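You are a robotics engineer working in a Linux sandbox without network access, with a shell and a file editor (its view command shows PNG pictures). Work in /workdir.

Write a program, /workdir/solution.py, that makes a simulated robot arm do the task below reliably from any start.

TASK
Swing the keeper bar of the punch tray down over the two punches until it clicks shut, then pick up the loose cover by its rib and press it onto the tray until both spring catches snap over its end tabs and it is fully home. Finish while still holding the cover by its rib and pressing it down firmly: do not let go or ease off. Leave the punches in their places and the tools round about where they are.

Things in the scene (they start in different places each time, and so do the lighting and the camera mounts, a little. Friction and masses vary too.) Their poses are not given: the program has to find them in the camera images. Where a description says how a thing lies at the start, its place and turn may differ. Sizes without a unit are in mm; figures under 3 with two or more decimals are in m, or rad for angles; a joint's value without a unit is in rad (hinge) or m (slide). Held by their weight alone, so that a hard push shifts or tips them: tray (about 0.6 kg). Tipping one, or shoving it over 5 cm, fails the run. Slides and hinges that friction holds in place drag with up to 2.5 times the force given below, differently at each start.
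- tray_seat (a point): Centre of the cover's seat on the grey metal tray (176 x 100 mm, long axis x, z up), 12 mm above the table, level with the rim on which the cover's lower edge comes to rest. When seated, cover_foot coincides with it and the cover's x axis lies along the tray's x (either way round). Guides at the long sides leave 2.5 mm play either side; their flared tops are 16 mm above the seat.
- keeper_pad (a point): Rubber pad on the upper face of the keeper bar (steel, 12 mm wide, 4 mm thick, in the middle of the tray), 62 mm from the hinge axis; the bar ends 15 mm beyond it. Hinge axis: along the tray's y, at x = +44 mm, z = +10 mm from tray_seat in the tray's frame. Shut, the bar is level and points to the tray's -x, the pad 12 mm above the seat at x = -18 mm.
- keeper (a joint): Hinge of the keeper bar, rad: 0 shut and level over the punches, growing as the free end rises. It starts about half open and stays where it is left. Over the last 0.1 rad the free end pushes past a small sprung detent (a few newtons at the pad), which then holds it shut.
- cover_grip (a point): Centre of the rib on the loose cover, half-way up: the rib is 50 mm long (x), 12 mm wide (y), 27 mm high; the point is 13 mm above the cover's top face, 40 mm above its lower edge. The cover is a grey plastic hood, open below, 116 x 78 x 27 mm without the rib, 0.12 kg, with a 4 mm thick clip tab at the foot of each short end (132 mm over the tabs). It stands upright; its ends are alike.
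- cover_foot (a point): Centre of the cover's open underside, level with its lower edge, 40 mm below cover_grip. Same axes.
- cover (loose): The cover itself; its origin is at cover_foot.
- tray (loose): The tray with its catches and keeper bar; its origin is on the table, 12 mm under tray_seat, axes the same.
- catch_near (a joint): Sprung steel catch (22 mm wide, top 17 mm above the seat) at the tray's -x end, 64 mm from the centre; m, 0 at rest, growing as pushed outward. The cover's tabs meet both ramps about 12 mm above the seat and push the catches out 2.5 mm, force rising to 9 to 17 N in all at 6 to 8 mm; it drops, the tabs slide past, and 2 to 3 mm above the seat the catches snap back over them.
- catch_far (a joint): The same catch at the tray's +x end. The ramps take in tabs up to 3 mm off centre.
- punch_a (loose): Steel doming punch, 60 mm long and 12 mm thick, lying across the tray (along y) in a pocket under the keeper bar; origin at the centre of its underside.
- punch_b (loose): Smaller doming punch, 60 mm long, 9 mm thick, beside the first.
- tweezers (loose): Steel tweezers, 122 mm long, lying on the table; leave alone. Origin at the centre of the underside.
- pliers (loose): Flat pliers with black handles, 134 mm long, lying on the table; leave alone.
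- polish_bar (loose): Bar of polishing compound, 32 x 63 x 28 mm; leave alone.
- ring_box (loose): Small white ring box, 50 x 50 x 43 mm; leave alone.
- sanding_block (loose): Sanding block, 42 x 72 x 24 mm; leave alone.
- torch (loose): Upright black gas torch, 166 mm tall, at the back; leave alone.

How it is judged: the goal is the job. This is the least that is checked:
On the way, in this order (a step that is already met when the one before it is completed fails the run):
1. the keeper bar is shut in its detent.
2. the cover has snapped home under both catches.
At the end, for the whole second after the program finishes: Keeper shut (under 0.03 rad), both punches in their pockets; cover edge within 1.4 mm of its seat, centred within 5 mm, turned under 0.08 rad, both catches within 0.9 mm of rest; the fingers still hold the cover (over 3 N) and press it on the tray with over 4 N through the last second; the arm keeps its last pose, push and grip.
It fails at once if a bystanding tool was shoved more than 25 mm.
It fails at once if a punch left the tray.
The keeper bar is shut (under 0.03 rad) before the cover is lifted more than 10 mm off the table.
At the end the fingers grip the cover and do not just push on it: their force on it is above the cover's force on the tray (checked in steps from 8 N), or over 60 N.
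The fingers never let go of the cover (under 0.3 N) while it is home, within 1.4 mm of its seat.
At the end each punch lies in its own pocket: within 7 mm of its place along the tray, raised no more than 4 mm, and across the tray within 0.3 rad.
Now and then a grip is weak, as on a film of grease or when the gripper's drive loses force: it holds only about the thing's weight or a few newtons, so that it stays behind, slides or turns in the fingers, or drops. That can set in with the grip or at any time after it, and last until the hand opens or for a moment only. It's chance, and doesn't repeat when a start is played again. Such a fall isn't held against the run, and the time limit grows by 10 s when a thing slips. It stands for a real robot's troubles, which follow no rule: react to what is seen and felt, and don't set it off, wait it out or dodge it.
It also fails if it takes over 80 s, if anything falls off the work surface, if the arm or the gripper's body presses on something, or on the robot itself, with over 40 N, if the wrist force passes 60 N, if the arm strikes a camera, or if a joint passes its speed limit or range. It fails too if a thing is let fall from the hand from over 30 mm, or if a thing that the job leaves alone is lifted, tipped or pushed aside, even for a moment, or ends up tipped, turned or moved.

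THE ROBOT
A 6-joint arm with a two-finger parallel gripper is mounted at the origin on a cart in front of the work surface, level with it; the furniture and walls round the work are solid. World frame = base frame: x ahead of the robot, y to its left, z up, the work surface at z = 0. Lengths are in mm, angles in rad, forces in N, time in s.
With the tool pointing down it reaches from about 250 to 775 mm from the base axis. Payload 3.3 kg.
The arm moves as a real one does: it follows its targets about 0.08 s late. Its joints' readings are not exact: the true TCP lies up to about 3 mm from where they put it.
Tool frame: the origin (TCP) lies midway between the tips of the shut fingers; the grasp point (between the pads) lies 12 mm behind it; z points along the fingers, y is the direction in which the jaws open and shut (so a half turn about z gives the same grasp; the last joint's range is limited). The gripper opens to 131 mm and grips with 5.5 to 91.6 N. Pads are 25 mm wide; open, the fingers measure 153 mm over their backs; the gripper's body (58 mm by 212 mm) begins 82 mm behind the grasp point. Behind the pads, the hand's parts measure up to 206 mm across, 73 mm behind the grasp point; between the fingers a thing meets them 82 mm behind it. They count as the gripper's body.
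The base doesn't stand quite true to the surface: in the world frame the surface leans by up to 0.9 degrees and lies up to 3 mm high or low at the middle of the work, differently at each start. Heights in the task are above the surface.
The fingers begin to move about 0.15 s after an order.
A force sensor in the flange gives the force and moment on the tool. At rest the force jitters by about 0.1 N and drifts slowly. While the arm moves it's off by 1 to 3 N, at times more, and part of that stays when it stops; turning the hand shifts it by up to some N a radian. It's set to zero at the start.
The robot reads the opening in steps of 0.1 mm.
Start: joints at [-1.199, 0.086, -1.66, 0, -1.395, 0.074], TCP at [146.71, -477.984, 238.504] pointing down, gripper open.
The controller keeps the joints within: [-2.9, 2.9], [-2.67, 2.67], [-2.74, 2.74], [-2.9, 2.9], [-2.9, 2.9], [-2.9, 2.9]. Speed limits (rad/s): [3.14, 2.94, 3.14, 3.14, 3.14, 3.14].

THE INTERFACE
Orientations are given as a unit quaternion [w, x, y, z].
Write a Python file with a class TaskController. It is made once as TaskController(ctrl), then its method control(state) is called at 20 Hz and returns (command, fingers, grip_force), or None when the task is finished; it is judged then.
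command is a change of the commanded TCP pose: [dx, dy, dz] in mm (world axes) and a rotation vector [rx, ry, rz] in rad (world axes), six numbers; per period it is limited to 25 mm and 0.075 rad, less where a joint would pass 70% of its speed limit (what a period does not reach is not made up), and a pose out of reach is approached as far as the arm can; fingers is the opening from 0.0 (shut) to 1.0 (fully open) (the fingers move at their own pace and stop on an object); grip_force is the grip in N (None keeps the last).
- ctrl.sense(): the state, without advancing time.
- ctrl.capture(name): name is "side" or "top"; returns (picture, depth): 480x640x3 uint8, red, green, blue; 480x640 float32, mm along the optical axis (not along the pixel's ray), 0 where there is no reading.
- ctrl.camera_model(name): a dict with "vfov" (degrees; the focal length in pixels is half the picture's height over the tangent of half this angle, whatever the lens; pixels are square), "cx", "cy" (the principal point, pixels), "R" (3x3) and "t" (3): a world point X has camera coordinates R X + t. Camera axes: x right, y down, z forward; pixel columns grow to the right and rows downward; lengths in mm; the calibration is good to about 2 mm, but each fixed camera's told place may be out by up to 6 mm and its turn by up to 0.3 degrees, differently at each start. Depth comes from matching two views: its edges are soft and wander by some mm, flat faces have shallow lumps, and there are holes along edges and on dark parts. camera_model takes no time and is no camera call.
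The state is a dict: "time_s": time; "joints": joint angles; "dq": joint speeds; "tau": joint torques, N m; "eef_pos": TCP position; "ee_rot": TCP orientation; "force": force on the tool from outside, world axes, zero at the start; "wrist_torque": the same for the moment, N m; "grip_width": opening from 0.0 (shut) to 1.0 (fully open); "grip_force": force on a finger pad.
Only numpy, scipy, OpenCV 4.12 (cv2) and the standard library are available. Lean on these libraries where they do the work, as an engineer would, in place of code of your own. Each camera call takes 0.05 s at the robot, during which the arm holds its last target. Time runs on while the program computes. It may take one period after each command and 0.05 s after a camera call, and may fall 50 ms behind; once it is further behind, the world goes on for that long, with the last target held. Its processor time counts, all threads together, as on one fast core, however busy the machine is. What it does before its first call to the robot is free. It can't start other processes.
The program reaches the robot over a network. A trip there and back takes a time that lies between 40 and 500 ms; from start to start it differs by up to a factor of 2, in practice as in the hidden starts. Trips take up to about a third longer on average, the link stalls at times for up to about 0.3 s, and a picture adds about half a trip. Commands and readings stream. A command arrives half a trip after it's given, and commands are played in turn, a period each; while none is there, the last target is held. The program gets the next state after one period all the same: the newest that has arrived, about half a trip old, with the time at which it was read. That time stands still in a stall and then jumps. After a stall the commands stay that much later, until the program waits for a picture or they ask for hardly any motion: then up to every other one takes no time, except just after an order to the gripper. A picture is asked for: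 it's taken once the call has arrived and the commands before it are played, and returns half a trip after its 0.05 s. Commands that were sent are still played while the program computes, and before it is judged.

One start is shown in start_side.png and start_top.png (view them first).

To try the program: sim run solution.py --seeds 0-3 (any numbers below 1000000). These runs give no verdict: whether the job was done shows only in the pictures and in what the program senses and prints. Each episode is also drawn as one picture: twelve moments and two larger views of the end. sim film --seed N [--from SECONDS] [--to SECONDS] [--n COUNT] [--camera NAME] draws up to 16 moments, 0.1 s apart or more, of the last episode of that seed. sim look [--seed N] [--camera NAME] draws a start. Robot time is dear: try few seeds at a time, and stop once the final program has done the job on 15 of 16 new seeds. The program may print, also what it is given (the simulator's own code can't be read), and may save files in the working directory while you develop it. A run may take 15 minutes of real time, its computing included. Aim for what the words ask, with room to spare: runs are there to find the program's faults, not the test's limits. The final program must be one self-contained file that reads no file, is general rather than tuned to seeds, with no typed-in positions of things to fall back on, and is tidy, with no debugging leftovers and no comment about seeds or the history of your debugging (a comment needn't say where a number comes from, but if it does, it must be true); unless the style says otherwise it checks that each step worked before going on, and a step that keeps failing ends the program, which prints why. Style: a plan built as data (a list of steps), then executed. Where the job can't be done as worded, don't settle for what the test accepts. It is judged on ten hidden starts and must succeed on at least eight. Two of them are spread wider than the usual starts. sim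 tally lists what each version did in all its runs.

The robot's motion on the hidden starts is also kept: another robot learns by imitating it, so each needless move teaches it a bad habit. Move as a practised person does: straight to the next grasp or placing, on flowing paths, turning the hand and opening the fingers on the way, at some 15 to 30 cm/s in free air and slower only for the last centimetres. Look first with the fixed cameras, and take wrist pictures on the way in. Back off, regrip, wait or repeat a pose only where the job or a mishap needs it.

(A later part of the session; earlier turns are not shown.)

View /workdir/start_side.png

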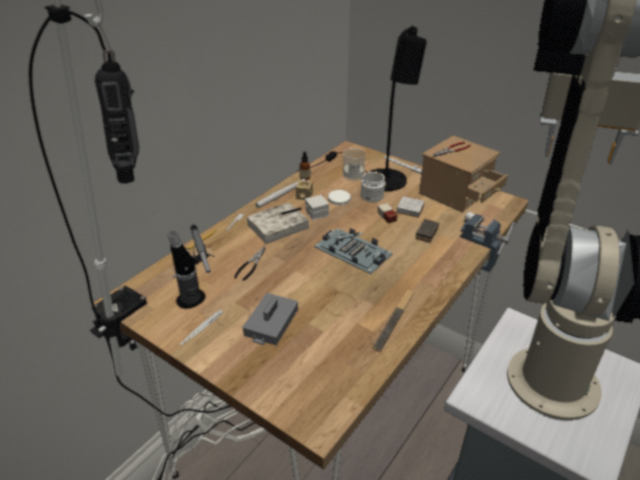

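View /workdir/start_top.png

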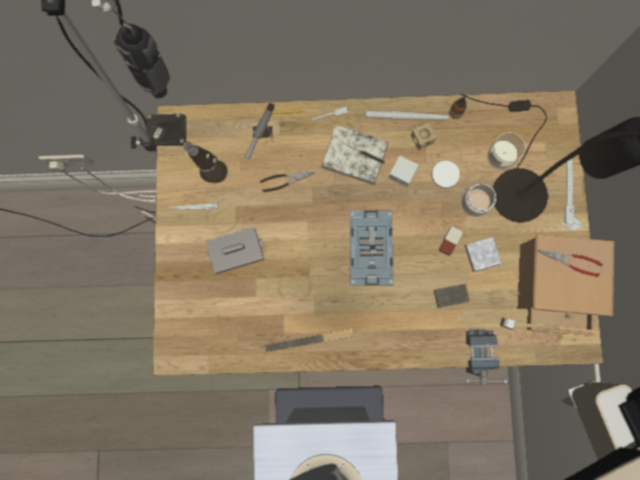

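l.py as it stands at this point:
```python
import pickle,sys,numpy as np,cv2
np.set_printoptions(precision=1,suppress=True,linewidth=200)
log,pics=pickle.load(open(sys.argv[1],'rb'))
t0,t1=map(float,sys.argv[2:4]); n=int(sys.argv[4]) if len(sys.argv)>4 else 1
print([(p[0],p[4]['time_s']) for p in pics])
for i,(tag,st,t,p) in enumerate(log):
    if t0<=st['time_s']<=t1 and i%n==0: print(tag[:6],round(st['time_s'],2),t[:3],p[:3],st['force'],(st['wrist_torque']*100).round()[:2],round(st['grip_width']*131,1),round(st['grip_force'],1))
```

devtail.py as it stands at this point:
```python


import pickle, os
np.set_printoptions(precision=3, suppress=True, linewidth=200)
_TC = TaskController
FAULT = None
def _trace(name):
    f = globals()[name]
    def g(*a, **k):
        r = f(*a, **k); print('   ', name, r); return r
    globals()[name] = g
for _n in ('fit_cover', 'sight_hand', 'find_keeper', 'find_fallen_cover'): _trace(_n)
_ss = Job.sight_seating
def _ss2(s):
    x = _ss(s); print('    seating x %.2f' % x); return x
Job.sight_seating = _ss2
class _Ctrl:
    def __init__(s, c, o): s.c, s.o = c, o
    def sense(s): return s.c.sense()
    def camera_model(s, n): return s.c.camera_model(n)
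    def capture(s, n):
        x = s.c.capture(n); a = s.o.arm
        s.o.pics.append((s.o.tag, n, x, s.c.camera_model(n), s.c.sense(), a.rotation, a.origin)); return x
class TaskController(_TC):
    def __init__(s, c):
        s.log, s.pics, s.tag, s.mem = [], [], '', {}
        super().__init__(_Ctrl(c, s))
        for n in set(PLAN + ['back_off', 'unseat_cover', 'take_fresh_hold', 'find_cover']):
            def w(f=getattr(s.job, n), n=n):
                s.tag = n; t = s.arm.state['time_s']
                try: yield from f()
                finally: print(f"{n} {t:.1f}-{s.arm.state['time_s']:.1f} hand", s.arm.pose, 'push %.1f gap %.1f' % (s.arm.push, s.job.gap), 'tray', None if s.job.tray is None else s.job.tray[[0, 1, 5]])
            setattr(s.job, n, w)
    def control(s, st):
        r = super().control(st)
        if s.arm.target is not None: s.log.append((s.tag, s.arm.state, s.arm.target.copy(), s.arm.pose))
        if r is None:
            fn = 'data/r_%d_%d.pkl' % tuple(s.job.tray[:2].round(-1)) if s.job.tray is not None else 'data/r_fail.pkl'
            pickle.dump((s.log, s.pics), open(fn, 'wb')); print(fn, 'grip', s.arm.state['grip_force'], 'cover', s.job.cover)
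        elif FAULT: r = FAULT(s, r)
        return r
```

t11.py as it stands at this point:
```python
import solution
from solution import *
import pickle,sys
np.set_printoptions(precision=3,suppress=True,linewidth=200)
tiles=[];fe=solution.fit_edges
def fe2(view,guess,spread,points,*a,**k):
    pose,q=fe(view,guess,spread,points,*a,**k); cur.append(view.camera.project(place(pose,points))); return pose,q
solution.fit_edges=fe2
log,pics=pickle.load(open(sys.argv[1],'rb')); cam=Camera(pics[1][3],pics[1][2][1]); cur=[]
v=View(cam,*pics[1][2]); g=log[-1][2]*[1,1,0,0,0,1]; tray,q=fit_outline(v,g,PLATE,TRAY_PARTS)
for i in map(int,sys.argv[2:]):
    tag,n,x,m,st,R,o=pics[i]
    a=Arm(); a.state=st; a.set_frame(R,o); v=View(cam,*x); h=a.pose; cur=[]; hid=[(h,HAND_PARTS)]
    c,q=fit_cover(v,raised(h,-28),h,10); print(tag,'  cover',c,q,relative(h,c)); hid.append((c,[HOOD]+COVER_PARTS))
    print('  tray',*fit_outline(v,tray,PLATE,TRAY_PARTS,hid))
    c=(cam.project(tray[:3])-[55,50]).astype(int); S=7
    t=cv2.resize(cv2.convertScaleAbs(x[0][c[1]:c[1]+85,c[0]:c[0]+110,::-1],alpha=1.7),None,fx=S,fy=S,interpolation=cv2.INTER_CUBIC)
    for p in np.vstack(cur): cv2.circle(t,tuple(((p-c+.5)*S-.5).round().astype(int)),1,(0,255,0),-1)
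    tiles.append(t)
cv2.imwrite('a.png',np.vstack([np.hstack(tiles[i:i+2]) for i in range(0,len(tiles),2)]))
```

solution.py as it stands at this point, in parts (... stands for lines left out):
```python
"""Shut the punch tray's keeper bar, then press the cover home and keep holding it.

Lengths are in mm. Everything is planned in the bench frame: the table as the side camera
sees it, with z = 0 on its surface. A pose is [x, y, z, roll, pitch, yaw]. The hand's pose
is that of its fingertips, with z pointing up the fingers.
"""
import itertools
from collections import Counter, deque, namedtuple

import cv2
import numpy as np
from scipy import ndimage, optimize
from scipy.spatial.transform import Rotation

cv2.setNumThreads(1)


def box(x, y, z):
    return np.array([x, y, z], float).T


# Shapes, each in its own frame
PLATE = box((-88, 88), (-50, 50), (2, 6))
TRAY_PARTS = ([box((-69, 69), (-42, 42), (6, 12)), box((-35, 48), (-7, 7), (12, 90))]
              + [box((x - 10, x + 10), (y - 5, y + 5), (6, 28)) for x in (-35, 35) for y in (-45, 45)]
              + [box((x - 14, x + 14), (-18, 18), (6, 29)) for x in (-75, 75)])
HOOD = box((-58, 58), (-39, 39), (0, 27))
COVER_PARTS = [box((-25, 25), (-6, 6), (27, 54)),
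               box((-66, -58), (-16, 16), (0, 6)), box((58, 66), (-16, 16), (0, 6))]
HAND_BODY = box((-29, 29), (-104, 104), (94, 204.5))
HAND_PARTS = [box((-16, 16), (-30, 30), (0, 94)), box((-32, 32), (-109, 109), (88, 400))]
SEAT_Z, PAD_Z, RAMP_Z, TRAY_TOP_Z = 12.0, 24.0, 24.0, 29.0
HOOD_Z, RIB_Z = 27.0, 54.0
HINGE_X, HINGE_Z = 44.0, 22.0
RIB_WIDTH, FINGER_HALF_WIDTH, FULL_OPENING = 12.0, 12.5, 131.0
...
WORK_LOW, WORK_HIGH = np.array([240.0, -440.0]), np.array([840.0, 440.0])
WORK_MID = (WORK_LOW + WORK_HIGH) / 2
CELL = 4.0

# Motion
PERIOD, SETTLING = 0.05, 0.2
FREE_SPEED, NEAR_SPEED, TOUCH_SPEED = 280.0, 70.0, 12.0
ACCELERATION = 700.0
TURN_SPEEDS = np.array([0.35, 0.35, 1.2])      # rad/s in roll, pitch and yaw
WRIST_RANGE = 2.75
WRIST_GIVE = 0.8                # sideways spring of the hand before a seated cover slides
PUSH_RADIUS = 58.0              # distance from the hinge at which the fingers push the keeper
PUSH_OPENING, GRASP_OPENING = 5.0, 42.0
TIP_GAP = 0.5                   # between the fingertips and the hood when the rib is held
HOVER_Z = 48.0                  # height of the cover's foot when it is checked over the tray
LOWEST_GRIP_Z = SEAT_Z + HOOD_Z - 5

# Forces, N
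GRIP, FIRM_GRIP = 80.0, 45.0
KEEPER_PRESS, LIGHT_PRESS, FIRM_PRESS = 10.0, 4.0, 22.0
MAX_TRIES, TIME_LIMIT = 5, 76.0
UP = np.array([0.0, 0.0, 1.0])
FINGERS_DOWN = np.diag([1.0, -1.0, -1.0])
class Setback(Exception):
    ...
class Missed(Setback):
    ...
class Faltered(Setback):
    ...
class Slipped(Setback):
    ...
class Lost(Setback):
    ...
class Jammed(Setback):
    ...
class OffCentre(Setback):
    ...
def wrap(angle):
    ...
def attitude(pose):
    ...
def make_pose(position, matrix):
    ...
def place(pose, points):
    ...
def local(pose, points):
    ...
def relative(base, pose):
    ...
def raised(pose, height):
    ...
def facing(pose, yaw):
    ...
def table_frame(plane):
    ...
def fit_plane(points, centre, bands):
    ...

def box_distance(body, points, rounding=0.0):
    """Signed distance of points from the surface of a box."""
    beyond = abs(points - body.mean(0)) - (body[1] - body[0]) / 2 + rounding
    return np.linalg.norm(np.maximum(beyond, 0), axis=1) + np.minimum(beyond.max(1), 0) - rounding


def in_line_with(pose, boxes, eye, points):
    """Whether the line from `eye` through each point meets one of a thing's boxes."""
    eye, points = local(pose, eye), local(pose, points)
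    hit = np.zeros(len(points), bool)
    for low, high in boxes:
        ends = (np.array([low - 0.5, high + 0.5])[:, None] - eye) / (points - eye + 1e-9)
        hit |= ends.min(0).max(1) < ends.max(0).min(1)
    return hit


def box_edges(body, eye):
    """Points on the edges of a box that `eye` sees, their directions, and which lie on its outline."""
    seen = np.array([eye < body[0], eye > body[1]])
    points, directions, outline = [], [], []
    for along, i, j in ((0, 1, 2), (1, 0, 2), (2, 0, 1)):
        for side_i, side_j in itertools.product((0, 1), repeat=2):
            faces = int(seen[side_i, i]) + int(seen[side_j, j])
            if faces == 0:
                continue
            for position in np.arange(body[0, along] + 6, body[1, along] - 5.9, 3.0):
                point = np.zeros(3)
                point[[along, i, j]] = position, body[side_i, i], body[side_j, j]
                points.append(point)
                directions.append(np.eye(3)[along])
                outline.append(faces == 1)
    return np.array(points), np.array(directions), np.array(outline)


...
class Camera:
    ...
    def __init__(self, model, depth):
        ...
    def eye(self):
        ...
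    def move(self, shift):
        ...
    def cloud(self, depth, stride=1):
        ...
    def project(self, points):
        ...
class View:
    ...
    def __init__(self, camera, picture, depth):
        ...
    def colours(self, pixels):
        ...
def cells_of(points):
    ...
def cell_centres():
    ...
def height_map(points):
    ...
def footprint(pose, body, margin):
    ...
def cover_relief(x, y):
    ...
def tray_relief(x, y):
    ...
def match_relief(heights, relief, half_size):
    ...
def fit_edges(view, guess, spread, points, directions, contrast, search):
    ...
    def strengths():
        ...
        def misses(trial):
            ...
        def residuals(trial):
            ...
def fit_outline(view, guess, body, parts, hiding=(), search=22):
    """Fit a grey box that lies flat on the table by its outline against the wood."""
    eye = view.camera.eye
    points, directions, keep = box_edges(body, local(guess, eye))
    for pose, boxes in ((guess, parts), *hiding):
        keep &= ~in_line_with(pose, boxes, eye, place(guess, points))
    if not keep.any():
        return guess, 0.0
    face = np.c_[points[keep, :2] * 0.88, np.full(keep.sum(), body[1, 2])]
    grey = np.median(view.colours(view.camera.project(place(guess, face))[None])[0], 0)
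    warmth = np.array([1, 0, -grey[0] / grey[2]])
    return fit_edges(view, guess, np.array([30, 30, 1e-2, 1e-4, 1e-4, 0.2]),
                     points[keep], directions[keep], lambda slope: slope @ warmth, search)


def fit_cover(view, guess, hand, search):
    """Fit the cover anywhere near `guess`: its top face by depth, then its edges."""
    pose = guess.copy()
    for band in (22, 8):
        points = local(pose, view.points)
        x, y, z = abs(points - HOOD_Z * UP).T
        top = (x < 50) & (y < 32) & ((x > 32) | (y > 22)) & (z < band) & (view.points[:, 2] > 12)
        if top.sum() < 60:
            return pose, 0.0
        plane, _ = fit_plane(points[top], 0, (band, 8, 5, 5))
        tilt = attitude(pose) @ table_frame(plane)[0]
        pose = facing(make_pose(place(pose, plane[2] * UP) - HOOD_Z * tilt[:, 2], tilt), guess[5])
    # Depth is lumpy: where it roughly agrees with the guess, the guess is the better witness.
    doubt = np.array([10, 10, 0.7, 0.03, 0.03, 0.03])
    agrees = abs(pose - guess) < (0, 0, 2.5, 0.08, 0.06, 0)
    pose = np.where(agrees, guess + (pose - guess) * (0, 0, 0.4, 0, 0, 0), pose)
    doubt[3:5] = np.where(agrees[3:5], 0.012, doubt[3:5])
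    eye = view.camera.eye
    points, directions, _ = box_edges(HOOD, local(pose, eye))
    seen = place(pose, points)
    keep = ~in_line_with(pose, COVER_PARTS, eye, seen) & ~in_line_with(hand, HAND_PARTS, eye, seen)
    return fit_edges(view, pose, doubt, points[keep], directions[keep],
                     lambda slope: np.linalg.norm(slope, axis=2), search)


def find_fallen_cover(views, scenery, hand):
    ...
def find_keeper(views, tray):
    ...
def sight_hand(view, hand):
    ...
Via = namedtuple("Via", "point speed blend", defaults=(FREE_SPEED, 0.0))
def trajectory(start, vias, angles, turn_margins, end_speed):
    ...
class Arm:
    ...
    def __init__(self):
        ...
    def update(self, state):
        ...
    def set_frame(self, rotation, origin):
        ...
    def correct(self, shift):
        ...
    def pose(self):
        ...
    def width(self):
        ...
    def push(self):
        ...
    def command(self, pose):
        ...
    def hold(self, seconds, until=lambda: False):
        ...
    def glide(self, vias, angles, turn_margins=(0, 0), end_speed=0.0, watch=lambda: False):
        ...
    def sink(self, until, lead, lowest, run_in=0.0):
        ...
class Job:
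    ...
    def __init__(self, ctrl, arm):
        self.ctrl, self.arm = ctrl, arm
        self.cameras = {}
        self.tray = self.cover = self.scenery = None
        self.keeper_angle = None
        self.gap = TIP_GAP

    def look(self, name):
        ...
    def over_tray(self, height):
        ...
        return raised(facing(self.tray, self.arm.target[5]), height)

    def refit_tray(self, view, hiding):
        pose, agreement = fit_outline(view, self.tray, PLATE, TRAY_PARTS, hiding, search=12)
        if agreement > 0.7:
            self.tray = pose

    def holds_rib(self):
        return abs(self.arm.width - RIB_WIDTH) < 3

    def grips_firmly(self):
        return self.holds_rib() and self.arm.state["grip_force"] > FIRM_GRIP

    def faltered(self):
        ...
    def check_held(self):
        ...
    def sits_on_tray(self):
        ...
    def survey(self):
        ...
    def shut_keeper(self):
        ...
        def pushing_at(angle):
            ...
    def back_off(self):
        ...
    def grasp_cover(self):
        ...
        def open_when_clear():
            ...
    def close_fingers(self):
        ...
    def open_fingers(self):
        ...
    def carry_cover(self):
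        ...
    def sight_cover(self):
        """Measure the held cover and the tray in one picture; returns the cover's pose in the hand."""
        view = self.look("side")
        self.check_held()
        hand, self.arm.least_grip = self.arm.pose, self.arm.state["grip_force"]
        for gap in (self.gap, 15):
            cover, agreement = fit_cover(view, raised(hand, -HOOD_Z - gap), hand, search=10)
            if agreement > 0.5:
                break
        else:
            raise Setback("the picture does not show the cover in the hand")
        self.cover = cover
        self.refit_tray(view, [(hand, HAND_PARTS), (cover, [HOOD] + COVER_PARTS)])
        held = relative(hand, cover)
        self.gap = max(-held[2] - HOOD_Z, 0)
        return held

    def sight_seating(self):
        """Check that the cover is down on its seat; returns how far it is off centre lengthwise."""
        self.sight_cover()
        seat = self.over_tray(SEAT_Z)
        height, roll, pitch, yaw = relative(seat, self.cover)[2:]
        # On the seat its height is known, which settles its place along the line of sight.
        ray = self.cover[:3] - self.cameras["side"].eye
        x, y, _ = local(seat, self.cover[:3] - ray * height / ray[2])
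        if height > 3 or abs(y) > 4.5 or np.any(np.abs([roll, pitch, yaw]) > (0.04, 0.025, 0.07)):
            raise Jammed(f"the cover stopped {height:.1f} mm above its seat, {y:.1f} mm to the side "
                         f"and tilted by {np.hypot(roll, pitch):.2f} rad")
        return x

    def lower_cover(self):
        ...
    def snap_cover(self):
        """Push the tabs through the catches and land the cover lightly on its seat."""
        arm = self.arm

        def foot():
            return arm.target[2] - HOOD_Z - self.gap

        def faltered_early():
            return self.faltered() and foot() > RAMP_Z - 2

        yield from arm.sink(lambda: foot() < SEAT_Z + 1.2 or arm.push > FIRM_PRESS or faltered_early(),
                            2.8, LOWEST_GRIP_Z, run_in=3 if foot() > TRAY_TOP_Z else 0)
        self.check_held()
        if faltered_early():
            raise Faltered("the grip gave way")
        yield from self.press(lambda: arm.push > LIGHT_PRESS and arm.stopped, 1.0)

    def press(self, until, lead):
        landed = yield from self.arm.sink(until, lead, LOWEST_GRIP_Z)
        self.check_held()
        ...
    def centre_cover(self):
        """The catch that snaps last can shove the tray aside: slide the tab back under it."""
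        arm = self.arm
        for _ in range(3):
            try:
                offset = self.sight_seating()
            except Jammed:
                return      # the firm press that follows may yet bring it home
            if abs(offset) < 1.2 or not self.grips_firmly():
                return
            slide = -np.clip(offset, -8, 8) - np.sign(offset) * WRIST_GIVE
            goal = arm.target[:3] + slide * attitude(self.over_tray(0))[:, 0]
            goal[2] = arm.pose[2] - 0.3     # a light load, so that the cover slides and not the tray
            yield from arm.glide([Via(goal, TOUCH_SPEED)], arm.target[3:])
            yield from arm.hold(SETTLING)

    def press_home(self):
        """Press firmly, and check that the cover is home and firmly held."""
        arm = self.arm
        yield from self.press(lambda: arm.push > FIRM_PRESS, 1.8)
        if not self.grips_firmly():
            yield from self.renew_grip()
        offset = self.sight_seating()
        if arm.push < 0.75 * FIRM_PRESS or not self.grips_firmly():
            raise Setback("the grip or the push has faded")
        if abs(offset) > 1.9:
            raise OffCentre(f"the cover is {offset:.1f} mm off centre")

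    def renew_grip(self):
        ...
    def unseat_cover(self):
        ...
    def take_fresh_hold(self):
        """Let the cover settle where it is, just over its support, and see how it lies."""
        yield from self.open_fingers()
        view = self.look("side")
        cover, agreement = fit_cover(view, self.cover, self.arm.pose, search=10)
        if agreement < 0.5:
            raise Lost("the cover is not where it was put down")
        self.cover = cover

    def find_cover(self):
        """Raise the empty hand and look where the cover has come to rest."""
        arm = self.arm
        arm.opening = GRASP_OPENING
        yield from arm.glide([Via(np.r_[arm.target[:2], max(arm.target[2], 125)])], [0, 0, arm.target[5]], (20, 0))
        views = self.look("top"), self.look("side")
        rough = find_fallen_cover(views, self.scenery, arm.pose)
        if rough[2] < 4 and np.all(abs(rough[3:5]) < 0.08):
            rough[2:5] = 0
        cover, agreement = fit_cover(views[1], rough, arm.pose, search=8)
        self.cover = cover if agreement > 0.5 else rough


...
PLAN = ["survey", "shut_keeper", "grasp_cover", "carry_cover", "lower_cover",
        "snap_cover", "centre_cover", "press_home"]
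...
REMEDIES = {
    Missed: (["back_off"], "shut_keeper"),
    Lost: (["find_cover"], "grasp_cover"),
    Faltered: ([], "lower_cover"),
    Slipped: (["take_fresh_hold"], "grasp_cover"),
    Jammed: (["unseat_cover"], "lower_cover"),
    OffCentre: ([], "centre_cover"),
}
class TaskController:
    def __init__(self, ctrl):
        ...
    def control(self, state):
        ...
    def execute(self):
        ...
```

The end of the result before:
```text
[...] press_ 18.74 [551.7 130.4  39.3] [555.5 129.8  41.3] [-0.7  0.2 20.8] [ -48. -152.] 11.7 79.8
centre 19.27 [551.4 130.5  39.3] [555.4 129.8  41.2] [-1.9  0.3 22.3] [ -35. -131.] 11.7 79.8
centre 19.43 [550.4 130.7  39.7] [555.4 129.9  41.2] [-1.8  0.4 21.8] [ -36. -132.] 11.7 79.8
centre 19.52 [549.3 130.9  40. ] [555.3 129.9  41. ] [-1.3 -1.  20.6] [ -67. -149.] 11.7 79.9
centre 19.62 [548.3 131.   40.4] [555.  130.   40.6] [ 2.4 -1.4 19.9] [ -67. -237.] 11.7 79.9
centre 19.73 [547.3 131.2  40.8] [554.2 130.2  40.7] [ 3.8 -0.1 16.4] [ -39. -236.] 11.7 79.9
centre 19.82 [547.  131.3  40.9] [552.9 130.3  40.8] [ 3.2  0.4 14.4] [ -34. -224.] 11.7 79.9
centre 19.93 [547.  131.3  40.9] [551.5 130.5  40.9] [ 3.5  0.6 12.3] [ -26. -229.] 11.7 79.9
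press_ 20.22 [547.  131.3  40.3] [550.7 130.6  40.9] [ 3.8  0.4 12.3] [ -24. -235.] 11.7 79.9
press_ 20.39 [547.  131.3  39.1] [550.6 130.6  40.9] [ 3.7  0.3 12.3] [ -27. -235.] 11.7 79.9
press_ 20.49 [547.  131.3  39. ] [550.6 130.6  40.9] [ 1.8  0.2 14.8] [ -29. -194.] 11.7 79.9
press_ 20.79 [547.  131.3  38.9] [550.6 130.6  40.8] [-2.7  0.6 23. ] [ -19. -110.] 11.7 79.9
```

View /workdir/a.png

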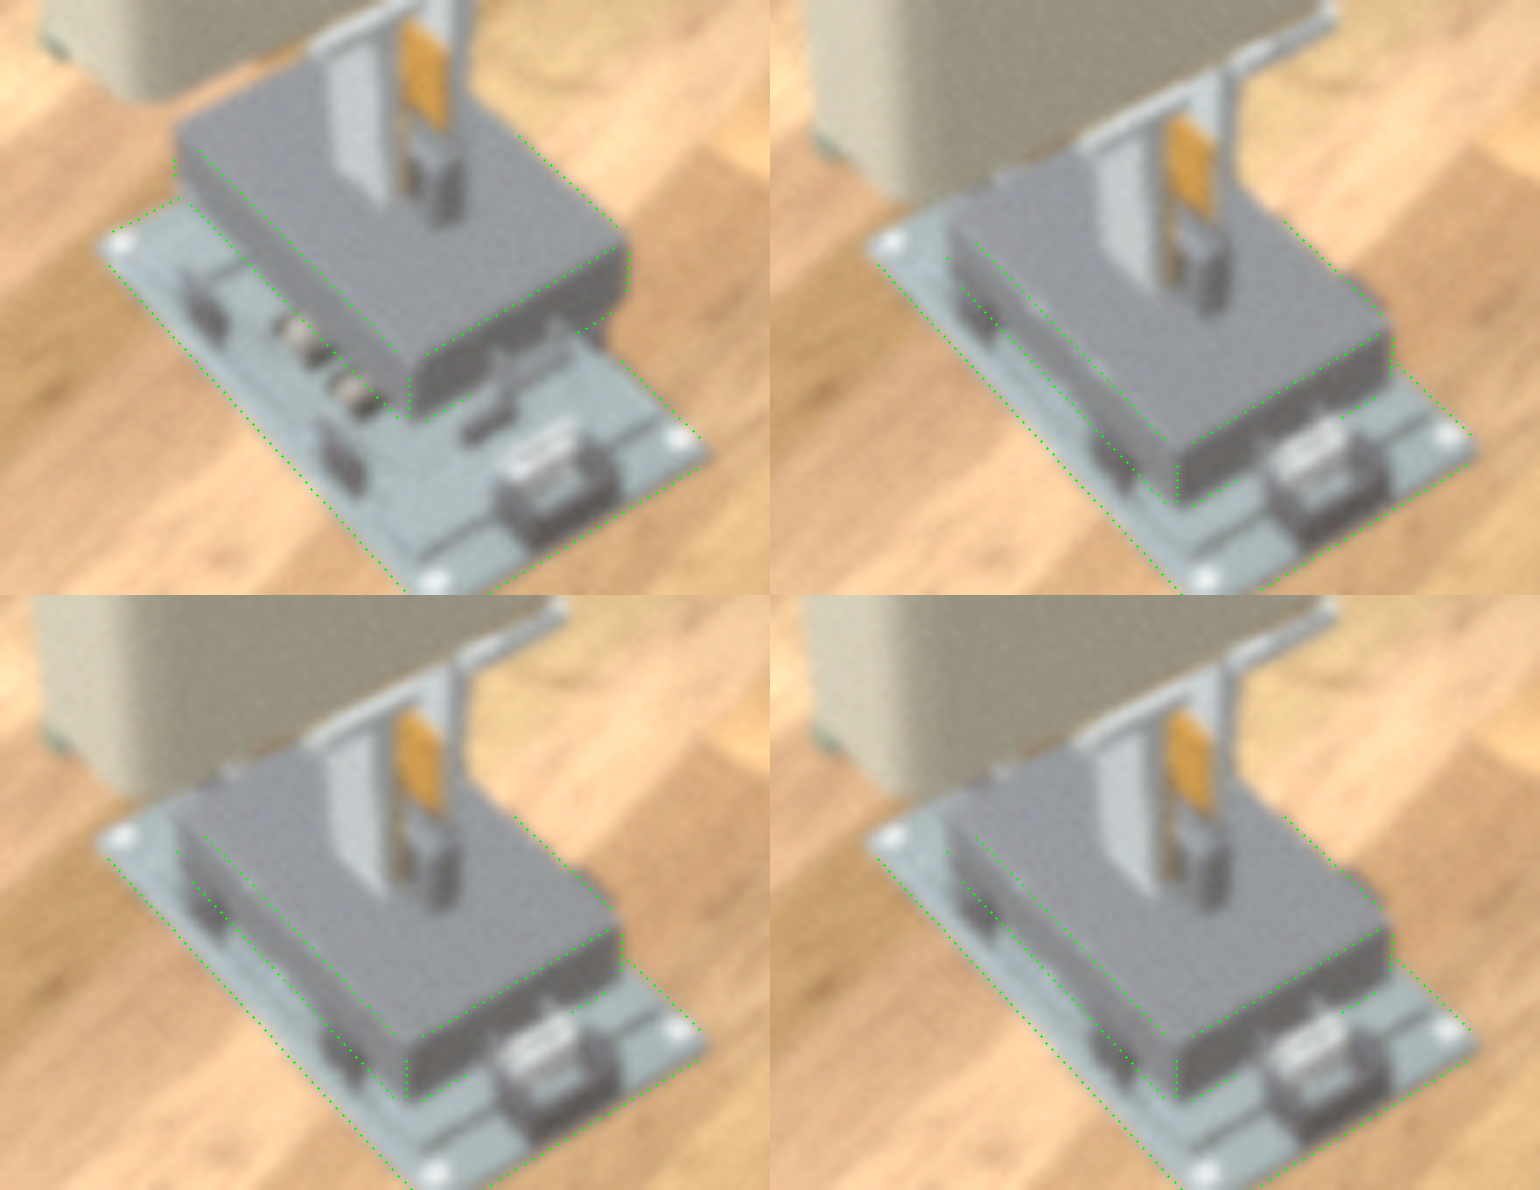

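```bash
cd /workdir; python3 - <<'E'
s=open('solution.py').read()
def R(a,b):
    global s
    assert s.count(a)==1,a
    s=s.replace(a,b)
def between(a,b,new):
    global s
    i=s.index(a); j=s.index(b,i); s=s[:i]+new+s[j:]
between("TRAY_PARTS = (","HOOD = box",'''GUIDES = [box((x - 10, x + 10), (y - 5, y + 5), (6, 28)) for x in (-35, 35) for y in (-45, 45)]
CATCHES = [box((x - 14, x + 14), (-18, 18), (6, 29)) for x in (-75, 75)]
RIM, KEEPER_SWEEP = box((-69, 69), (-42, 42), (6, 12)), box((-35, 48), (-7, 7), (12, 90))
TRAY_PARTS = GUIDES + CATCHES + [RIM, KEEPER_SWEEP]
''')
between("def in_line_with","def box_edges",'''def in_line_with(things, eye, points):
    """Whether the line from `eye` through each point meets one of the things, each (pose, boxes)."""
    hit = np.zeros(len(points), bool)
    for pose, boxes in things:
        start = local(pose, eye)
        rays = local(pose, points) - start + 1e-9
        for low, high in boxes:
            ends = (np.array([low - 0.5, high + 0.5])[:, None] - start) / rays
            hit |= ends.min(0).max(1) < ends.max(0).min(1)
    return hit


''')
R("""    for pose, boxes in ((guess, parts), *hiding):
        keep &= ~in_line_with(pose, boxes, eye, place(guess, points))
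""","""    keep &= ~in_line_with([(guess, parts), *hiding], eye, place(guess, points))
""")
R("""    seen = place(pose, points)
    keep = ~in_line_with(pose, COVER_PARTS, eye, seen) & ~in_line_with(hand, HAND_PARTS, eye, seen)
""","""    keep = ~in_line_with([(pose, COVER_PARTS), *hiding], eye, place(pose, points))
""")
R("def fit_cover(view, guess, hand, search):","def fit_cover(view, guess, hiding):")
R("np.linalg.norm(slope, axis=2), search)","np.linalg.norm(slope, axis=2), search=10)")
R("fit_cover(view, raised(hand, -HOOD_Z - gap), hand, search=10)","self.refit_cover(view, raised(hand, -HOOD_Z - gap))")
R("fit_cover(view, self.cover, self.arm.pose, search=10)","self.refit_cover(view, self.cover)")
R("fit_cover(views[1], rough, arm.pose, search=8)","self.refit_cover(views[1], rough)")
R("""    def holds_rib(self):""","""    def refit_cover(self, view, guess):
        return fit_cover(view, guess, [(self.arm.pose, HAND_PARTS), (self.tray, GUIDES)])

    def holds_rib(self):""")
R("TIP_GAP = 0.5 ","TIP_GAP = 1.0 ")
R("WRIST_GIVE = 0.8                # sideways spring of the hand before a seated cover slides","GIVE_OUT, GIVE_IN = 0.8, 3.0    # the arm's spring before a pressed cover slides, from and to the base")
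R("        self.gap = TIP_GAP\n\n    def look","        self.gap, self.off_centre = TIP_GAP, 0.0\n\n    def look")
R('''"""Check that the cover is down on its seat; returns how far it is off centre lengthwise."""''','''"""Check that the cover is down on its seat, and note how far it is off centre lengthwise."""''')
R("""rad")
        return x
""","""rad")
        self.off_centre = x
""")
R("""arm.stopped, 1.0)
""","""arm.stopped, 1.0)
        self.off_centre = 0.0
        with suppress(Setback):     # whatever is amiss is judged after the firm press
            self.sight_seating()
""")
R("from collections import Counter, deque, namedtuple\n","from collections import Counter, deque, namedtuple\nfrom contextlib import suppress\n")
between("        for _ in range(3):\n            try:","    def press_home",'''        if abs(self.off_centre) < 1.2 or not self.grips_firmly():
            return
        hand = arm.pose[:3]
        way = -np.sign(self.off_centre) * attitude(self.over_tray(0))[:, 0]
        give = np.interp(way[:2] @ hand[:2] / np.hypot(*hand[:2]), (-1, 1), (GIVE_IN, GIVE_OUT))
        slide = min(abs(self.off_centre), 8) + give - (arm.target[:3] - hand) @ way
        goal = np.r_[(arm.target[:3] + slide * way)[:2], hand[2] - 1.1]
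        yield from arm.glide([Via(goal, TOUCH_SPEED)], arm.target[3:])
        yield from arm.hold(SETTLING)

''')
R("        offset = self.sight_seating()\n","        self.sight_seating()\n")
R("""        if abs(offset) > 1.9:
            raise OffCentre(f"the cover is {offset:.1f} mm off centre")""","""        if abs(self.off_centre) > 1.9:
            raise OffCentre(f"the cover is {abs(self.off_centre):.1f} mm off centre")""")
open('solution.py','w').write(s)
E
sed -i "s/x = _ss(s); print('    seating x %.2f' % x); return x/_ss(s); print('    seating x %.2f' % s.off_centre)/" devtail.py
F='grep -v -e survey -e find_keeper -e sight_hand -e carry_cover.[0-9] -e drawn'
cat solution.py devtail.py > dev.py
sim run dev.py --seeds 7-8 | $F;  sim run dev.py --seeds 12-15 | $F
```

```text
seed 7: ran (16.62 s, 0.46 s of it while the program computed)
  peaks (forces smoothed over 0.04 s; joint_speed as a share of its limit): {'wrist_N': 23.2, 'joint_speed': 0.3}
  printed:
    shut_keeper 0.6-5.9 hand [570.431 132.992  23.015   0.001  -0.001  -0.184] push 16.4 gap 1.0 tray [569.737 128.858  -0.183]
    grasp_cover 5.9-8.2 hand [508.806 -23.198  28.018  -0.001  -0.001  -1.13 ] push -0.4 gap 1.0 tray [569.737 128.858  -0.183]
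        fit_cover (array([568.583, 128.38 ,  49.217,   0.   ,  -0.002,  -0.175]), np.float64(0.7878787878787878))
    lower_cover 9.8-10.7 hand [571.86  128.986  65.383   0.001  -0.002  -0.186] push 0.7 gap 1.0 tray [569.593 128.833  -0.184]
        fit_cover (array([570.059, 128.254,  11.831,  -0.002,  -0.002,  -0.18 ]), np.float64(0.94))
        seating x 0.63
    snap_cover 10.7-13.9 hand [571.349 128.463  39.978  -0.     -0.001  -0.188] push 7.4 gap 1.1 tray [569.361 128.758  -0.182]
    centre_cover 13.9-13.9 hand [571.349 128.463  39.978  -0.     -0.001  -0.188] push 7.4 gap 1.1 tray [569.361 128.758  -0.182]
        fit_cover (array([570.309, 128.156,  11.517,  -0.001,  -0.002,  -0.181]), np.float64(0.9494949494949495))
        seating x 0.63
    press_home 13.9-15.2 hand [571.356 128.472  39.92   -0.     -0.001  -0.188] push 23.6 gap 1.4 tray [569.34  128.713  -0.183]
    Done: the keeper is shut and the cover is home, gripped and pressed.
    data/r_570_130.pkl grip 79.86951470375061 cover [570.309 128.156  11.517  -0.001  -0.002  -0.181]
seed 8: ran (16.74 s, 0.43 s of it while the program computed)
  peaks (forces smoothed over 0.04 s; joint_speed as a share of its limit): {'wrist_N': 24.57, 'joint_speed': 0.32}
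  printed:
    shut_keeper 0.5-6.0 hand [598.123 181.187  23.142  -0.     -0.001   0.173] push 14.3 gap 1.0 tray [597.248 182.301   0.173]
    grasp_cover 6.0-8.8 hand [566.984 -38.315  27.977  -0.001  -0.001  -1.349] push 3.2 gap 1.0 tray [597.248 182.301   0.173]
        fit_cover (array([595.897, 179.454,  49.306,  -0.001,  -0.002,   0.179]), np.float64(0.848))
    lower_cover 10.8-11.6 hand [599.746 184.124  63.452  -0.     -0.      0.171] push -1.1 gap 1.5 tray [597.253 182.309   0.173]
        fit_cover (array([596.975, 182.54 ,  11.866,  -0.001,  -0.002,   0.176]), np.float64(0.9072164948453608))
        seating x 3.07
    snap_cover 11.6-14.1 hand [600.1   184.47   40.365   0.001  -0.002   0.17 ] push 7.4 gap 1.5 tray [593.912 181.794   0.172]
    centre_cover 14.1-14.9 hand [597.64  184.067  40.285   0.001  -0.006   0.169] push 20.2 gap 1.5 tray [593.912 181.794   0.172]
        fit_cover (array([594.495, 182.592,  12.257,   0.   ,  -0.006,   0.176]), np.float64(0.9292929292929293))
        seating x 0.90
    press_home 14.9-15.3 hand [597.622 184.077  40.259   0.001  -0.007   0.169] push 25.0 gap 1.0 tray [593.879 181.778   0.172]
    Done: the keeper is shut and the cover is home, gripped and pressed.
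    data/r_590_180.pkl grip 79.97047662734985 cover [594.495 182.592  12.257   0.     -0.006   0.176]
2 run
seed 12: ran (15.42 s, 0.52 s of it while the program computed)
  peaks (forces smoothed over 0.04 s; joint_speed as a share of its limit): {'wrist_N': 32.69, 'joint_speed': 0.28}
  printed:
    shut_keeper 0.6-4.9 hand [ 547.552 -151.335   22.93    -0.      -0.001   -0.188] push 17.8 gap 1.0 tray [ 544.331 -155.409   -0.187]
    grasp_cover 4.9-7.8 hand [438.005 112.536  28.177   0.     -0.      1.3  ] push 6.3 gap 1.0 tray [ 544.331 -155.409   -0.187]
        fit_cover (array([ 542.312, -154.231,   48.334,   -0.002,   -0.   ,   -0.175]), np.float64(0.849624060150376))
    lower_cover 9.9-10.7 hand [ 547.566 -156.85    64.416    0.      -0.002   -0.192] push -0.2 gap 1.8 tray [ 544.397 -155.41    -0.187]
        fit_cover (array([ 545.335, -156.502,   11.699,    0.   ,   -0.004,   -0.19 ]), np.float64(0.900990099009901))
        seating x -1.87
    snap_cover 10.7-13.0 hand [ 547.037 -156.815   39.966    0.      -0.001   -0.193] push 9.2 gap 1.3 tray [ 547.049 -156.111   -0.181]
    centre_cover 13.0-13.6 hand [ 548.595 -157.179   38.893    0.      -0.      -0.193] push 20.2 gap 1.3 tray [ 547.049 -156.111   -0.181]
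        fit_cover (array([ 546.395, -156.906,   10.697,   -0.001,    0.   ,   -0.181]), np.float64(0.94))
        seating x -1.64
    press_home 13.6-14.0 hand [ 548.791 -157.222   38.707    0.      -0.      -0.193] push 33.1 gap 1.0 tray [ 547.07  -156.092   -0.182]
    Done: the keeper is shut and the cover is home, gripped and pressed.
    data/r_550_-160.pkl grip 80.34633420755199 cover [ 546.395 -156.906   10.697   -0.001    0.      -0.181]
seed 13: ran (16.67 s, 0.45 s of it while the program computed)
  peaks (forces smoothed over 0.04 s; joint_speed as a share of its limit): {'wrist_N': 26.63, 'joint_speed': 0.26}
  printed:
    shut_keeper 0.5-5.5 hand [486.278 152.546  22.833   0.     -0.001   0.027] push 19.4 gap 1.0 tray [483.327 149.432   0.028]
    grasp_cover 5.5-8.6 hand [ 560.113 -239.671   28.211   -0.      -0.001   -1.523] push 0.1 gap 1.0 tray [483.327 149.432   0.028]
        fit_cover (array([481.916, 148.017,  48.325,  -0.002,  -0.001,   0.035]), np.float64(0.8253968253968254))
    lower_cover 11.0-11.9 hand [486.384 150.577  64.5     0.001  -0.004   0.025] push -1.3 gap 1.2 tray [483.215 149.396   0.028]
        fit_cover (array([483.285, 149.153,  11.367,  -0.001,  -0.001,   0.027]), np.float64(0.9347826086956522))
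        seating x -0.80
    snap_cover 11.9-14.2 hand [484.592 150.702  39.802   0.     -0.001   0.025] push 11.8 gap 1.4 tray [483.702 149.401   0.029]
    centre_cover 14.2-14.2 hand [484.592 150.702  39.802   0.     -0.001   0.025] push 11.8 gap 1.4 tray [483.702 149.401   0.029]
        fit_cover (array([483.799, 149.197,  11.156,  -0.001,  -0.002,   0.029]), np.float64(0.9247311827956989))
        seating x -0.41
    press_home 14.2-15.3 hand [484.848 150.785  39.789   0.     -0.001   0.025] push 26.7 gap 1.6 tray [483.705 149.376   0.029]
    Done: the keeper is shut and the cover is home, gripped and pressed.
    data/r_480_150.pkl grip 79.90732312202454 cover [483.799 149.197  11.156  -0.001  -0.002   0.029]
seed 14: ran (15.67 s, 0.47 s of it while the program computed)
  peaks (forces smoothed over 0.04 s; joint_speed as a share of its limit): {'wrist_N': 26.22, 'joint_speed': 0.21}
  printed:
    shut_keeper 0.6-4.9 hand [ 483.565 -179.066   22.838   -0.      -0.001    0.216] push 19.4 gap 1.0 tray [ 479.24  -181.381    0.219]
    grasp_cover 4.9-8.0 hand [537.614 204.809  28.195   0.     -0.001   1.288] push 1.7 gap 1.0 tray [ 479.24  -181.381    0.219]
        fit_cover (array([ 475.142, -179.111,   51.329,   -0.002,    0.001,    0.224]), np.float64(0.7642276422764228))
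    lower_cover 10.2-11.2 hand [ 482.765 -183.33    59.076    0.002    0.002    0.219] push -0.1 gap 0.0 tray [ 479.308 -181.422    0.22 ]
        fit_cover (array([ 480.895, -184.201,   12.441,   -0.002,   -0.001,    0.222]), np.float64(0.8245614035087719))
        seating x -1.60
    snap_cover 11.2-13.6 hand [ 483.545 -184.503   39.21     0.      -0.001    0.217] push 6.9 gap 0.0 tray [ 482.012 -181.297    0.226]
    centre_cover 13.6-14.1 hand [ 485.006 -184.954   39.125   -0.      -0.002    0.216] push 25.8 gap 0.0 tray [ 482.012 -181.297    0.226]
        fit_cover (array([ 482.571, -184.765,   12.204,   -0.001,   -0.002,    0.221]), np.float64(0.8305084745762712))
        seating x -0.56
    press_home 14.1-14.2 hand [ 485.055 -184.987   39.139   -0.      -0.002    0.216] push 26.2 gap 0.0 tray [ 482.431 -181.362    0.226]
    Done: the keeper is shut and the cover is home, gripped and pressed.
    data/r_480_-180.pkl grip 80.02540826797485 cover [ 482.571 -184.765   12.204   -0.001   -0.002    0.221]
seed 15: ran (15.31 s, 0.47 s of it while the program computed)
  peaks (forces smoothed over 0.04 s; joint_speed as a share of its limit): {'wrist_N': 21.92, 'joint_speed': 0.55}
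  printed:
    shut_keeper 0.5-5.7 hand [497.383 123.014  22.898   0.     -0.001  -0.275] push 18.4 gap 1.0 tray [496.388 116.606  -0.275]
    grasp_cover 5.7-8.5 hand [ 479.656 -181.167   28.145    0.001   -0.       0.896] push 1.4 gap 1.0 tray [496.388 116.606  -0.275]
        fit_cover (array([497.041, 114.498,  49.902,   0.002,  -0.001,  -0.274]), np.float64(0.8692307692307693))
    lower_cover 10.5-11.3 hand [496.138 117.851  62.176  -0.     -0.     -0.275] push 0.3 gap 0.5 tray [496.186 116.644  -0.274]
        fit_cover (array([496.77 , 116.333,  12.24 ,  -0.   ,  -0.002,  -0.271]), np.float64(0.9263157894736842))
        seating x -1.17
    snap_cover 11.3-13.5 hand [496.46  117.743  39.636  -0.     -0.001  -0.275] push 11.3 gap 0.4 tray [498.044 115.837  -0.273]
    centre_cover 13.5-13.5 hand [496.46  117.743  39.636  -0.     -0.001  -0.275] push 11.3 gap 0.4 tray [498.044 115.837  -0.273]
        fit_cover (array([496.856, 116.529,  12.225,  -0.   ,  -0.002,  -0.271]), np.float64(0.9183673469387755))
        seating x -1.14
    press_home 13.5-13.9 hand [496.457 117.724  39.603  -0.     -0.001  -0.275] push 22.6 gap 0.4 tray [498.027 115.814  -0.273]
    Done: the keeper is shut and the cover is home, gripped and pressed.
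    data/r_500_120.pkl grip 79.8899495601654 cover [496.856 116.529  12.225  -0.     -0.002  -0.271]
4 run
```

```bash
cd /workdir; sed -i 's/c,q=fit_cover(v,raised(h,-28),h,10)/c,q=fit_cover(v,raised(h,-28),[(h,HAND_PARTS),(tray,GUIDES)])/' t11.py; sed -i 's/^    print(.  tray.,/    print("  hand",h,sight_hand(v,h)); print("  tray",/' t11.py; python3 t11.py data/r_480_-180.pkl 3 4 5 5; python3 l.py data/r_480_-180.pkl 10.1 14.3 2
```

View /workdir/a.png

```text
lower_cover   cover [ 475.142 -179.111   51.329   -0.002    0.001    0.224] 0.7642276422764228 [ -3.408   3.753 -25.222  -0.002   0.001   0.005]
  hand [ 479.273 -182.041   76.552    0.      -0.       0.218] [-0.114 -0.336 -0.711]
  tray [ 479.278 -181.421   -0.      -0.       0.       0.22 ] 1.0
snap_cover   cover [ 481.225 -184.936   11.847   -0.002   -0.001    0.222] 0.8245614035087719 [ -2.392   0.074 -27.36   -0.002   0.      0.005]
  hand [ 483.545 -184.503   39.21     0.      -0.001    0.217] [ 1.047  0.676 -0.891]
  tray [ 481.928 -181.279   -0.      -0.       0.       0.225] 1.0
press_home   cover [ 482.788 -185.501   11.612   -0.001   -0.002    0.221] 0.8141592920353983 [ -2.371  -0.012 -27.523  -0.     -0.001   0.006]
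  hand [ 485.055 -184.987   39.139   -0.      -0.002    0.216] [ 0.446  0.546 -0.314]
  tray [ 482.414 -181.388   -0.       0.       0.       0.226] 1.0
press_home   cover [ 482.788 -185.501   11.612   -0.001   -0.002    0.221] 0.8141592920353983 [ -2.371  -0.012 -27.523  -0.     -0.001   0.006]
  hand [ 485.055 -184.987   39.139   -0.      -0.002    0.216] [ 0.446  0.546 -0.314]
  tray [ 482.414 -181.388   -0.       0.       0.       0.226] 1.0
[('survey', 0.1417), ('survey', 0.3667), ('shut_keeper', 4.9333), ('lower_cover', 10.6167), ('snap_cover', 13.5583), ('press_home', 14.25)]
carry_ 10.18 [ 479.2 -181.4   76. ] [ 477.8 -175.8   85.1] [ 0.3 -0.2 -1.4] [-8.  0.] 11.7 80.0
lower_ 10.28 [ 479.2 -181.4   76. ] [ 477.4 -181.2   81.9] [-0.5 -0.  -1. ] [-7. 10.] 11.7 80.0
lower_ 10.38 [ 479.2 -181.4   76. ] [ 478.9 -182.    77.4] [-0.  -0.3 -2.1] [-1. -1.] 11.7 80.0
lower_ 10.72 [ 480.3 -182.1   73.4] [ 479.4 -182.1   76.6] [ 0.5  0.2 -0.9] [1. 1.] 11.7 80.0
lower_ 10.82 [ 482.5 -183.7   67.6] [ 479.5 -182.1   76.5] [ 0.2  0.3 -1. ] [-0.  4.] 11.7 80.0
lower_ 10.93 [ 483.4 -184.3   61.5] [ 480.5 -182.4   75.2] [0.4 1.1 0.5] [2. 3.] 11.7 80.0
lower_ 11.03 [ 483.4 -184.4   58. ] [ 481.4 -182.6   68.6] [ 1.2  0.9 -0.4] [-0.  2.] 11.7 80.0
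lower_ 11.12 [ 483.4 -184.4   55.2] [ 482.3 -183.    61.3] [ 0.9  0.8 -0.9] [-0.  1.] 11.7 80.0
snap_c 11.22 [ 483.4 -184.4   55. ] [ 483.4 -183.7   57.8] [ 0.3  0.2 -1.5] [2. 2.] 11.7 80.0
snap_c 11.32 [ 483.4 -184.4   53.8] [ 484.6 -184.3   56.4] [ 0.4  0.2 -0.9] [ 0. -0.] 11.7 80.0
snap_c 11.43 [ 483.4 -184.4   53.4] [ 484.9 -184.7   56.2] [ 0.4  0.3 -1.1] [1. 2.] 11.7 80.0
snap_c 11.53 [ 483.4 -184.4   53. ] [ 485.4 -184.9   55.9] [ 0.1  0.4 -0.9] [ 2. -1.] 11.7 80.0
snap_c 11.62 [ 483.4 -184.4   51.9] [ 484.7 -184.8   54.8] [ 1.   0.7 -0.9] [2. 2.] 11.7 80.0
snap_c 11.72 [ 483.4 -184.4   51. ] [ 484.1 -184.7   53.9] [ 0.6  0.2 -1.1] [1. 4.] 11.7 80.0
snap_c 11.82 [ 483.4 -184.4   49.9] [ 484.  -184.6   52.8] [ 0.6 -0.  -1. ] [-2.  8.] 11.7 80.0
snap_c 11.93 [ 483.4 -184.4   48.7] [ 483.4 -184.5   51.6] [-1.   0.2  0.1] [-8. 32.] 11.7 80.0
snap_c 12.03 [ 483.4 -184.4   47.6] [ 483.4 -184.6   50.5] [-1.1  0.2  0.5] [-5. 29.] 11.7 80.0
snap_c 12.12 [ 483.4 -184.4   46.7] [ 483.7 -184.6   49.6] [-1.3  0.5  4.4] [ 4. 33.] 11.7 80.0
snap_c 12.22 [ 483.4 -184.4   45.8] [ 484.  -184.7   48.7] [-1.   0.8  6.2] [ 2. 36.] 11.7 80.0
snap_c 12.32 [ 483.4 -184.4   45.1] [ 484.  -184.7   48. ] [-1.6  2.8  9.8] [49. 48.] 11.7 80.0
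snap_c 12.43 [ 483.4 -184.4   44.5] [ 484.2 -184.8   47.4] [-1.4  2.6 11.4] [50. 53.] 11.7 80.0
snap_c 12.53 [ 483.4 -184.4   43.8] [ 484.4 -184.8   46.7] [-1.   1.5  8.9] [39. 25.] 11.7 80.0
snap_c 12.62 [ 483.4 -184.4   42.8] [ 484.2 -184.8   45.7] [-0.9  0.   4.3] [ 1. 18.] 11.7 80.0
snap_c 12.72 [ 483.4 -184.4   41.6] [ 483.8 -184.6   44.5] [0.4 0.3 1.8] [-11.  10.] 11.7 80.0
snap_c 12.82 [ 483.4 -184.4   40.5] [ 483.7 -184.6   43.4] [0.5 0.6 1.9] [-1.  5.] 11.7 80.0
snap_c 12.93 [ 483.4 -184.4   39.9] [ 483.6 -184.5   42.1] [ 0.1  0.3 -1.6] [-6. -7.] 11.7 80.0
snap_c 13.03 [ 483.4 -184.4   39.3] [ 482.8 -184.2   40.3] [ 0.4  1.7 -2.2] [ 11. -13.] 11.7 80.0
snap_c 13.12 [ 483.4 -184.4   38.6] [ 482.9 -184.3   39.6] [ 0.4  0.2 -1.1] [-3.  3.] 11.7 80.0
snap_c 13.22 [ 483.4 -184.4   38.5] [ 483.2 -184.4   39.6] [ 0.5  0.6 -1. ] [1. 3.] 11.7 80.0
snap_c 13.32 [ 483.4 -184.4   38.1] [ 483.5 -184.5   39.2] [ 0.1 -0.3  5.6] [-1. 28.] 11.7 80.0
centre 13.67 [ 484.5 -184.1   38.1] [ 483.5 -184.5   39.2] [-0.7  0.2  6.1] [12. 57.] 11.7 80.0
centre 13.77 [ 485.6 -183.9   38.1] [ 483.5 -184.5   39.2] [-1.  -0.2  8.3] [ 4. 54.] 11.7 80.0
centre 13.87 [ 486.  -183.8   38.1] [ 483.6 -184.5   39.1] [-6.4  2.1 25.5] [ 49. 154.] 11.7 80.0
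centre 13.97 [ 486.  -183.8   38.1] [ 484.3 -184.8   39.1] [-5.   1.9 24.7] [ 53. 148.] 11.7 80.0
press_ 14.25 [ 486.  -183.8   38.1] [ 485.1 -185.    39.1] [-4.8  1.9 25.3] [ 56. 153.] 11.7 80.0
```

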